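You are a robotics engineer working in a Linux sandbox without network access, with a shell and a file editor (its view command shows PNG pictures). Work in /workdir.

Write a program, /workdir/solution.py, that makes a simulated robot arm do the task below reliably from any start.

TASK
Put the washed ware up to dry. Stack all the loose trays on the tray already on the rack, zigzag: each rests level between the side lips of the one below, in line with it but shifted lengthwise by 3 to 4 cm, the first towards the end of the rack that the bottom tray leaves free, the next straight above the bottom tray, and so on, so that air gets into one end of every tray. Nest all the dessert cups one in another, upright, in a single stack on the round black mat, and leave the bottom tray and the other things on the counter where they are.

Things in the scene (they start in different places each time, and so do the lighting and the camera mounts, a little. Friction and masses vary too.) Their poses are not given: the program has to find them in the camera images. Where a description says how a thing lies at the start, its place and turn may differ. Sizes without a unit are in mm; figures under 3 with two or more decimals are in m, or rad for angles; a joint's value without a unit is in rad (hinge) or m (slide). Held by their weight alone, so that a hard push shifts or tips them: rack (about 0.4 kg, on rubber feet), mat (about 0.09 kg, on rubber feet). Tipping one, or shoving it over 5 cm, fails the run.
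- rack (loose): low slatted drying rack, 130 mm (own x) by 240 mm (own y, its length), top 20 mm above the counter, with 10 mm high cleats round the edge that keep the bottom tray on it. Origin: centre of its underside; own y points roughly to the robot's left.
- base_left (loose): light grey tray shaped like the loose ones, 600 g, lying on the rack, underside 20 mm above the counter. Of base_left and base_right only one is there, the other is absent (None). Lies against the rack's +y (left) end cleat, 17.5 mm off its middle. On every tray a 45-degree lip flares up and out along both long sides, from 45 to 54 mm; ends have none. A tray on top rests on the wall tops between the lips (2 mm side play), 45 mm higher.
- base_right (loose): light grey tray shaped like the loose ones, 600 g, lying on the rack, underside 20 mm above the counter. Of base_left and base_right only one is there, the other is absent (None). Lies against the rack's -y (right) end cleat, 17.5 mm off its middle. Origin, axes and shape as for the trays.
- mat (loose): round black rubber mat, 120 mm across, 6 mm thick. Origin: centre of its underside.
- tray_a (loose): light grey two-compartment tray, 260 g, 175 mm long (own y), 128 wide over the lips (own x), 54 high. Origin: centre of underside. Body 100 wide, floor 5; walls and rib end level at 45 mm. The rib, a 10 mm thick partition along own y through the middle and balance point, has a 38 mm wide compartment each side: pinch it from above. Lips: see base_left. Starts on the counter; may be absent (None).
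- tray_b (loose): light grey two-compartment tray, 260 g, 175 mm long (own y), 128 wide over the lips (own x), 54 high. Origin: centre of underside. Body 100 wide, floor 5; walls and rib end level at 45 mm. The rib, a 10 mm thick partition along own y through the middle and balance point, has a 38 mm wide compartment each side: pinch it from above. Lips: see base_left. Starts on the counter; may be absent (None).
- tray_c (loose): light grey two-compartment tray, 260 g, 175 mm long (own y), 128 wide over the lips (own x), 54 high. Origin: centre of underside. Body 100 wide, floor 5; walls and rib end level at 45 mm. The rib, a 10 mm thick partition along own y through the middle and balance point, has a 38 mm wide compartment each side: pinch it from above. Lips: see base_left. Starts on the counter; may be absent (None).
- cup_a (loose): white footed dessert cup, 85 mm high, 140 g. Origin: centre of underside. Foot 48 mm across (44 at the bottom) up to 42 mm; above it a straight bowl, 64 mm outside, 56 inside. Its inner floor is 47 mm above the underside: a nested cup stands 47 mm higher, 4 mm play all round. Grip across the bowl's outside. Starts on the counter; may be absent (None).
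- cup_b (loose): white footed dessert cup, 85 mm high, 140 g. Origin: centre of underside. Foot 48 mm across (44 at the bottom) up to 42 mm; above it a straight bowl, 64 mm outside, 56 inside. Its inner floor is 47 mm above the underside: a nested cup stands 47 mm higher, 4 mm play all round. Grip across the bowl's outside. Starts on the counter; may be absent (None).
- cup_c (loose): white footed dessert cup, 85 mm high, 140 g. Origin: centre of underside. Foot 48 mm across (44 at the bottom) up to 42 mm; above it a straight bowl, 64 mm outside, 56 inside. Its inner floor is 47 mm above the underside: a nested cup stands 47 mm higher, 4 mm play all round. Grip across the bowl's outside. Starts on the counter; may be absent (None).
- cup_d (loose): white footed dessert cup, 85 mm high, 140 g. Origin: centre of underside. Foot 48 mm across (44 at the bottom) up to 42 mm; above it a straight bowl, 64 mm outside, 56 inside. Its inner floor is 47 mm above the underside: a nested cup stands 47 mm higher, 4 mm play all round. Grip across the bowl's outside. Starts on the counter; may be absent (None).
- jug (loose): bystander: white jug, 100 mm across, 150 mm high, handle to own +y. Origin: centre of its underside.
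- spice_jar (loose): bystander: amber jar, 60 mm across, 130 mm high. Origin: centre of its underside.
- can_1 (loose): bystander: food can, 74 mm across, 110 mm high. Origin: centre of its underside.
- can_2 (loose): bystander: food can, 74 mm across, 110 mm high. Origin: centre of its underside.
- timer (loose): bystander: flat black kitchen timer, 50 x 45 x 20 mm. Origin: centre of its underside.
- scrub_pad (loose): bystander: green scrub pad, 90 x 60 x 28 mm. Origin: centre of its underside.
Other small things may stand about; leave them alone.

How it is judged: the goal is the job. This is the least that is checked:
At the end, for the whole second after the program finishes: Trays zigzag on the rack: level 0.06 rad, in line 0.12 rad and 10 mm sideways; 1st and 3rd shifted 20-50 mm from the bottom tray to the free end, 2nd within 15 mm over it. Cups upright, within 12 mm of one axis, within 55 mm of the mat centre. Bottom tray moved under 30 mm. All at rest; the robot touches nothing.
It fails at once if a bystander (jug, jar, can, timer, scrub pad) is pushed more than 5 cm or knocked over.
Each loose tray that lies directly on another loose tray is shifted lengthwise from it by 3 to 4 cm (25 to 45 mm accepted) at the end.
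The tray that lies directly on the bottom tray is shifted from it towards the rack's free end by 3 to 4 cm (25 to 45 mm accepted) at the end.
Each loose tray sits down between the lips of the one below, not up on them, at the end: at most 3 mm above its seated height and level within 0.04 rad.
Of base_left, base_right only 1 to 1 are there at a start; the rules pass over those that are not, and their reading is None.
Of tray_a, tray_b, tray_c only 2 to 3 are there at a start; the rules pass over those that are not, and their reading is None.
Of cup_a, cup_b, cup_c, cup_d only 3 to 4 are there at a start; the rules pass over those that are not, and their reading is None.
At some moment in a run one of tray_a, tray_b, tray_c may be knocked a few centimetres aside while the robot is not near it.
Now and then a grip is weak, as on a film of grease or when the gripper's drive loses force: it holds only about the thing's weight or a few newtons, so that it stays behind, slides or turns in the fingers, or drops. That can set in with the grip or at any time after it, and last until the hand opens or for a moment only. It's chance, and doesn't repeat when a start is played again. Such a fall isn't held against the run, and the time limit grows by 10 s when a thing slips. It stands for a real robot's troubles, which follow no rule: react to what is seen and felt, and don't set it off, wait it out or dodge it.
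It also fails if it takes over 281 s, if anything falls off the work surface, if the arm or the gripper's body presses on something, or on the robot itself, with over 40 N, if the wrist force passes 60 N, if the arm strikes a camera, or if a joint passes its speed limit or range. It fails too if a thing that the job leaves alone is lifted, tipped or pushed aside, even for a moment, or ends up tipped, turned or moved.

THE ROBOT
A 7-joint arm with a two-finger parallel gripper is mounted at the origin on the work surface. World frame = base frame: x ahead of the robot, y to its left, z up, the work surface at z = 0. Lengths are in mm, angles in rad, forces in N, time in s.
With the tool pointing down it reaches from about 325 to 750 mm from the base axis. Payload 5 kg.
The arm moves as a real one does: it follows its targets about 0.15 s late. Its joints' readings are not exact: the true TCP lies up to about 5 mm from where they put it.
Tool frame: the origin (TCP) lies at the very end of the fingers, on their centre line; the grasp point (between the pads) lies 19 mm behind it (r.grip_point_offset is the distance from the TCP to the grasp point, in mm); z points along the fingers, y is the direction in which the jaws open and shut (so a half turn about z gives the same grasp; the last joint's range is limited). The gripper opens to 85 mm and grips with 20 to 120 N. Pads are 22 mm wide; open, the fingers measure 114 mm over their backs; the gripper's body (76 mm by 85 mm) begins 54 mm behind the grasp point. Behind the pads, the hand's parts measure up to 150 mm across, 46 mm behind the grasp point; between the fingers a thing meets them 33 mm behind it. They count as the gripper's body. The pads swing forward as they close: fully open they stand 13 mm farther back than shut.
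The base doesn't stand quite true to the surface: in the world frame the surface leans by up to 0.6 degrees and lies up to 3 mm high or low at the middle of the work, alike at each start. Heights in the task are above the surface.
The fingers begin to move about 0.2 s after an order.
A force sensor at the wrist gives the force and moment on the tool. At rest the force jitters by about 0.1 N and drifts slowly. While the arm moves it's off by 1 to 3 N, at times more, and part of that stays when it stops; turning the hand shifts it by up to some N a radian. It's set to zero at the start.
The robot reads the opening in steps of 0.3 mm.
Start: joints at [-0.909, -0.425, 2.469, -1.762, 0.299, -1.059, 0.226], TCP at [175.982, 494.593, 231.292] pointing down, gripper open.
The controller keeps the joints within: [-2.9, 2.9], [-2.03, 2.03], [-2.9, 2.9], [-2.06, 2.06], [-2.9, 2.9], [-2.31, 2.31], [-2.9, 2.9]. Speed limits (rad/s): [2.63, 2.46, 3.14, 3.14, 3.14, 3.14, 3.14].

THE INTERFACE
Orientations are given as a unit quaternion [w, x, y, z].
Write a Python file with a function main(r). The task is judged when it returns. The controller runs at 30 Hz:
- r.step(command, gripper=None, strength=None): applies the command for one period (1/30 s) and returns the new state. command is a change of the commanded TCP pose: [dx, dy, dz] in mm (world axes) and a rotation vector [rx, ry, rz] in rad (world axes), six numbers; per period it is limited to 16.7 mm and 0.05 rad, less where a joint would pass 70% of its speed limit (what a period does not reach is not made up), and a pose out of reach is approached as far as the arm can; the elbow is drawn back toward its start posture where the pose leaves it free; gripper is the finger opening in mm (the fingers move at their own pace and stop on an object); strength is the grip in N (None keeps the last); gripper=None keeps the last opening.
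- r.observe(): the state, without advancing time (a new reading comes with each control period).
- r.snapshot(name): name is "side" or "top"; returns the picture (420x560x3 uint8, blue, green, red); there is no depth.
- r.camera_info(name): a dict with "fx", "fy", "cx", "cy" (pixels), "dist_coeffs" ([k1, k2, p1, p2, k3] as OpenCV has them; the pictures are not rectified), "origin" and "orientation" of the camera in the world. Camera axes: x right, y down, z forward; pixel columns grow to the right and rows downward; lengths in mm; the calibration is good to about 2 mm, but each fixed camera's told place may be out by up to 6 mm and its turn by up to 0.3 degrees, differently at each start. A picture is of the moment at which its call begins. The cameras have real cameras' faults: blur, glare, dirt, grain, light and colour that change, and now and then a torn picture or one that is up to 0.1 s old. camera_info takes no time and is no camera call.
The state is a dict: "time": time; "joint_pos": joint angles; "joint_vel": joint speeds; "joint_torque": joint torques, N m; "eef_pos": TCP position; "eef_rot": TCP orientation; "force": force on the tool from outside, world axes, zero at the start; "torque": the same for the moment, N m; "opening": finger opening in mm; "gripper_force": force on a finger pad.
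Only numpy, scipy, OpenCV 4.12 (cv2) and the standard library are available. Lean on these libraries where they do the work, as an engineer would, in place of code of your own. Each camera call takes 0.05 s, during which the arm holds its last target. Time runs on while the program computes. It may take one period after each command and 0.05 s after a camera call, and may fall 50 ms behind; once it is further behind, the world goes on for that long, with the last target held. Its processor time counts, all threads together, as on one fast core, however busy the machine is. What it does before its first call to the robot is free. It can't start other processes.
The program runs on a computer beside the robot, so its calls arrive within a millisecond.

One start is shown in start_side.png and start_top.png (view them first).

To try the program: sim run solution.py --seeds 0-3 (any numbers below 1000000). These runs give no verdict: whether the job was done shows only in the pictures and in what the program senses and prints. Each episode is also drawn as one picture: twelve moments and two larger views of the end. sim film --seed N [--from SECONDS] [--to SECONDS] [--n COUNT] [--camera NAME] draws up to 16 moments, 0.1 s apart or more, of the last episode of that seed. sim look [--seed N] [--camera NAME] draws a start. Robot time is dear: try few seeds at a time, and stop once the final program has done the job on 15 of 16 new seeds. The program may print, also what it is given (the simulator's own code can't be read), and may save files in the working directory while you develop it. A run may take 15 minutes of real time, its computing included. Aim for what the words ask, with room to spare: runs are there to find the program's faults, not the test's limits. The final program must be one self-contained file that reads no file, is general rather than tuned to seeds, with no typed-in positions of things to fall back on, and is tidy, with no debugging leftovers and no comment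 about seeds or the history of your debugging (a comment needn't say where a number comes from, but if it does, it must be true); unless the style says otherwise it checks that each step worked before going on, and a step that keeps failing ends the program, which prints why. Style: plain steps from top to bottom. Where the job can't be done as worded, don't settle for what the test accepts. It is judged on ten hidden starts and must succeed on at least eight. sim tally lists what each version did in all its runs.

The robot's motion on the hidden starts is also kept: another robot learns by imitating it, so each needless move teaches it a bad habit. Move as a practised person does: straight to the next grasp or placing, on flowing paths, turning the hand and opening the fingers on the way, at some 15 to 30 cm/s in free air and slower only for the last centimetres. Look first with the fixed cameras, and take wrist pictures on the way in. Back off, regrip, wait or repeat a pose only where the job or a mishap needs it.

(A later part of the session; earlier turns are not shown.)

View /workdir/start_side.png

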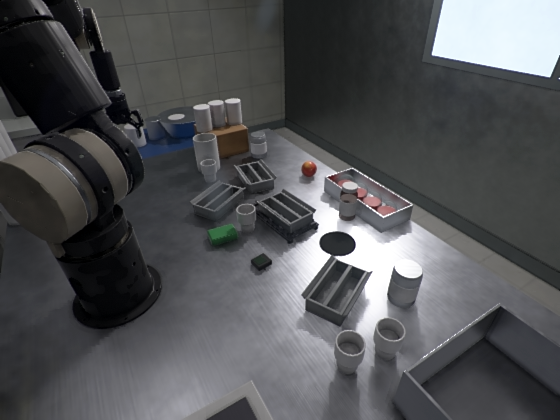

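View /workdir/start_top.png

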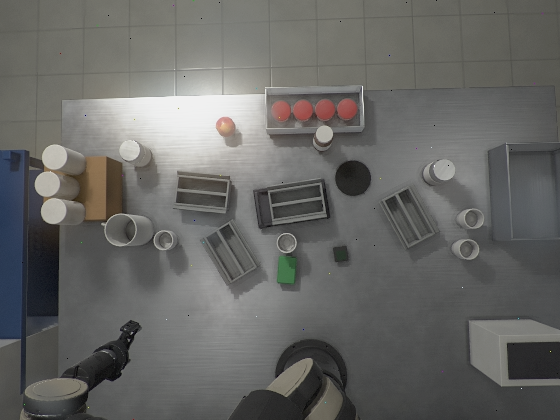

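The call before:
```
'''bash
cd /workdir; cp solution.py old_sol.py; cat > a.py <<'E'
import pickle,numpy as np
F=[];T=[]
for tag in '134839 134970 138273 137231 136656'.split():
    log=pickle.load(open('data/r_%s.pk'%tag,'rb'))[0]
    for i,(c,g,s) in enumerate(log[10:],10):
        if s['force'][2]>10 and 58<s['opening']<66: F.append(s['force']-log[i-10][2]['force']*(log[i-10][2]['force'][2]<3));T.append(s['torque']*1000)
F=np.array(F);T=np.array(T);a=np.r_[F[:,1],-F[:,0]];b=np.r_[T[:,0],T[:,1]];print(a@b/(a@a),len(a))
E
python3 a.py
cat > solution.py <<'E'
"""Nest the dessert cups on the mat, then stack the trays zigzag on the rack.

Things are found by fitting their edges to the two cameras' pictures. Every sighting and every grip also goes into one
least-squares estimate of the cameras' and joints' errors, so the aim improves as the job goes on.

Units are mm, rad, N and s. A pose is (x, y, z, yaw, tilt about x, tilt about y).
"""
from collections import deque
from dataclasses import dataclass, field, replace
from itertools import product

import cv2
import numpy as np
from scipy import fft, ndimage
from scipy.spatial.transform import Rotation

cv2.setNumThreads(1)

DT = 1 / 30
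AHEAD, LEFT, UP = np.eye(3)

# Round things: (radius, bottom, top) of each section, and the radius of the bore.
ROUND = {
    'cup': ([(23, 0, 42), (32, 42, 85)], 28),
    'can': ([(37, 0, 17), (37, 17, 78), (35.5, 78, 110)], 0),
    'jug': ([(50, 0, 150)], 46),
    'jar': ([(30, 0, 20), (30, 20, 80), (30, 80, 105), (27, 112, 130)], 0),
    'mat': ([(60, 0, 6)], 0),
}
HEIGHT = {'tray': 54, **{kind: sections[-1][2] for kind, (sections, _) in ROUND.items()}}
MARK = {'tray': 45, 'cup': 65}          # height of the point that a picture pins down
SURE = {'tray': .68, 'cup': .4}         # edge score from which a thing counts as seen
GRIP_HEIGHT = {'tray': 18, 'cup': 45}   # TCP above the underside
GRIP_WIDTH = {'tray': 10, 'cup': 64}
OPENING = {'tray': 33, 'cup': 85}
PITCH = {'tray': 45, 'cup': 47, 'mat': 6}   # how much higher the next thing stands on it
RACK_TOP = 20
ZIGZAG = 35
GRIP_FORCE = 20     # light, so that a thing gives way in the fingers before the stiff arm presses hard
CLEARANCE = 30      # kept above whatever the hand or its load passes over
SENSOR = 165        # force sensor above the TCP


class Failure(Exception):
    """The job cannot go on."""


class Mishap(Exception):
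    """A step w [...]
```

```text
195.93963880539098 388
0 0.31 0.02 tra0.99 tra0.99 tra0.97 jug0.80 cup0.82 cup0.80 mat0.94 cup0.75 can0.75 jar0.76 can0.58 1.0 0 [0.97, 0.3]
1 0.27 0.02 tra0.98 tra0.98 tra0.96 tra0.95 jug0.77 cup0.86 cup0.82 mat0.89 can0.74 cup0.62 can0.70 jar0.80 1.0 0 [0.96, 0.2]
2 0.25 0.02 tra0.98 tra0.98 tra0.96 tra0.97 jug0.74 cup0.86 cup0.84 mat0.96 cup0.76 can0.71 cup0.61 jar0.81 can0.53 1.0 0 [0.91, 0.47]
3 0.24 0.02 tra0.97 tra0.96 tra0.95 jug0.76 cup0.81 cup0.77 cup0.72 mat0.88 cup0.63 jar0.82 can0.65 can0.61 1.0 0 [0.92, 0.14]
4 0.26 0.02 tra0.98 tra0.99 tra0.98 tra0.97 cup0.87 cup0.87 cup0.87 jug0.69 mat0.96 cup0.73 can0.67 can0.66 jar0.79 -1.0 0 [0.93, 0.44]
5 0.24 0.02 tra0.97 tra0.98 tra0.97 cup0.82 cup0.80 jug0.66 mat0.90 cup0.71 cup0.69 jar0.81 can0.65 can0.54 -1.0 0 [0.91, 0.07]
6 0.25 0.02 tra0.98 tra0.99 tra0.98 tra0.93 cup0.83 cup0.77 jug0.65 mat0.94 cup0.68 can0.71 jar0.81 can0.61 1.0 0 [0.98, 0.13]
7 0.24 0.02 tra0.99 tra0.99 tra0.97 jug0.79 cup0.83 cup0.83 cup0.80 mat0.86 can0.68 jar0.79 can0.60 1.0 0 [0.97, 0.12]
8 0.28 0.02 tra0.97 tra0.98 tra0.98 cup0.85 jug0.72 cup0.81 cup0.81 mat0.96 cup0.72 can0.69 jar0.77 can0.61 -1.0 0 [0.98, 0.07]
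9 0.24 0.02 tra0.98 tra0.98 tra0.98 tra0.97 cup0.87 cup0.86 jug0.67 mat0.94 can0.73 cup0.63 jar0.78 can0.56 -1.0 0 [0.94, -0.03]
10 0.23 0.02 tra0.95 tra0.98 tra0.94 jug0.80 cup0.77 cup0.77 mat0.88 cup0.70 can0.73 jar0.85 can0.61 1.0 0 [0.97, 0.13]
11 0.23 0.02 tra0.98 tra0.98 tra0.98 tra0.91 cup0.77 mat0.94 cup0.66 cup0.64 jug0.48 can0.66 jar0.75 can0.57 -1.0 0 [0.94, 0.04]
12 0.24 0.02 tra0.97 tra0.98 tra0.97 tra0.98 jug0.76 cup0.74 mat0.90 cup0.72 cup0.71 can0.71 can0.69 jar0.81 1.0 0 [0.91, 0.14]
13 0.26 0.02 tra0.98 tra0.97 tra0.98 tra0.96 cup0.86 cup0.86 cup0.84 jug0.64 mat0.91 cup0.59 jar0.82 can0.60 can0.57 1.0 0 [0.74, 0.33]
14 0.25 0.02 tra0.98 tra0.97 tra0.98 jug0.80 cup0.80 cup0.77 cup0.75 cup0.75 mat0.91 can0.68 can0.59 jar0.66 -1.0 0 [0.98, 0.11]
15 0.26 0.02 tra0.98 tra0.98 tra0.98 tra0.98 jug0.74 cup0.82 cup0.82 mat0.96 cup0.70 can0.66 can0.65 jar0.69 -1.0 0 [0.94, 0.07]
16 0.28 0.02 tra0.98 tra0.98 tra0.98 jug0.76 cup0.77 mat0.95 cup0.74 cup0.68 can0.73 jar0.83 can0.67 1.0 0 [0.96, 0.14]
17 0.25 0.02 tra0.95 tra0.98 tra0.96 tra0.95 jug0.73 mat0.94 cup0.72 cup0.71 cup0.62 can0.65 can0.58 jar0.72 -1.0 0 [0.96, 0.15]
18 0.25 0.02 tra0.99 tra0.98 tra0.98 tra0.97 cup0.90 cup0.89 cup0.89 jug0.71 cup0.67 can0.74 mat0.83 jar0.81 can0.65 -1.0 0 [0.96, 0.2]
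19 0.25 0.02 tra0.98 tra0.98 tra0.94 jug0.81 mat0.96 cup0.74 cup0.67 can0.73 can0.70 cup0.59 jar0.77 -1.0 0 [0.96, 0.31]
```

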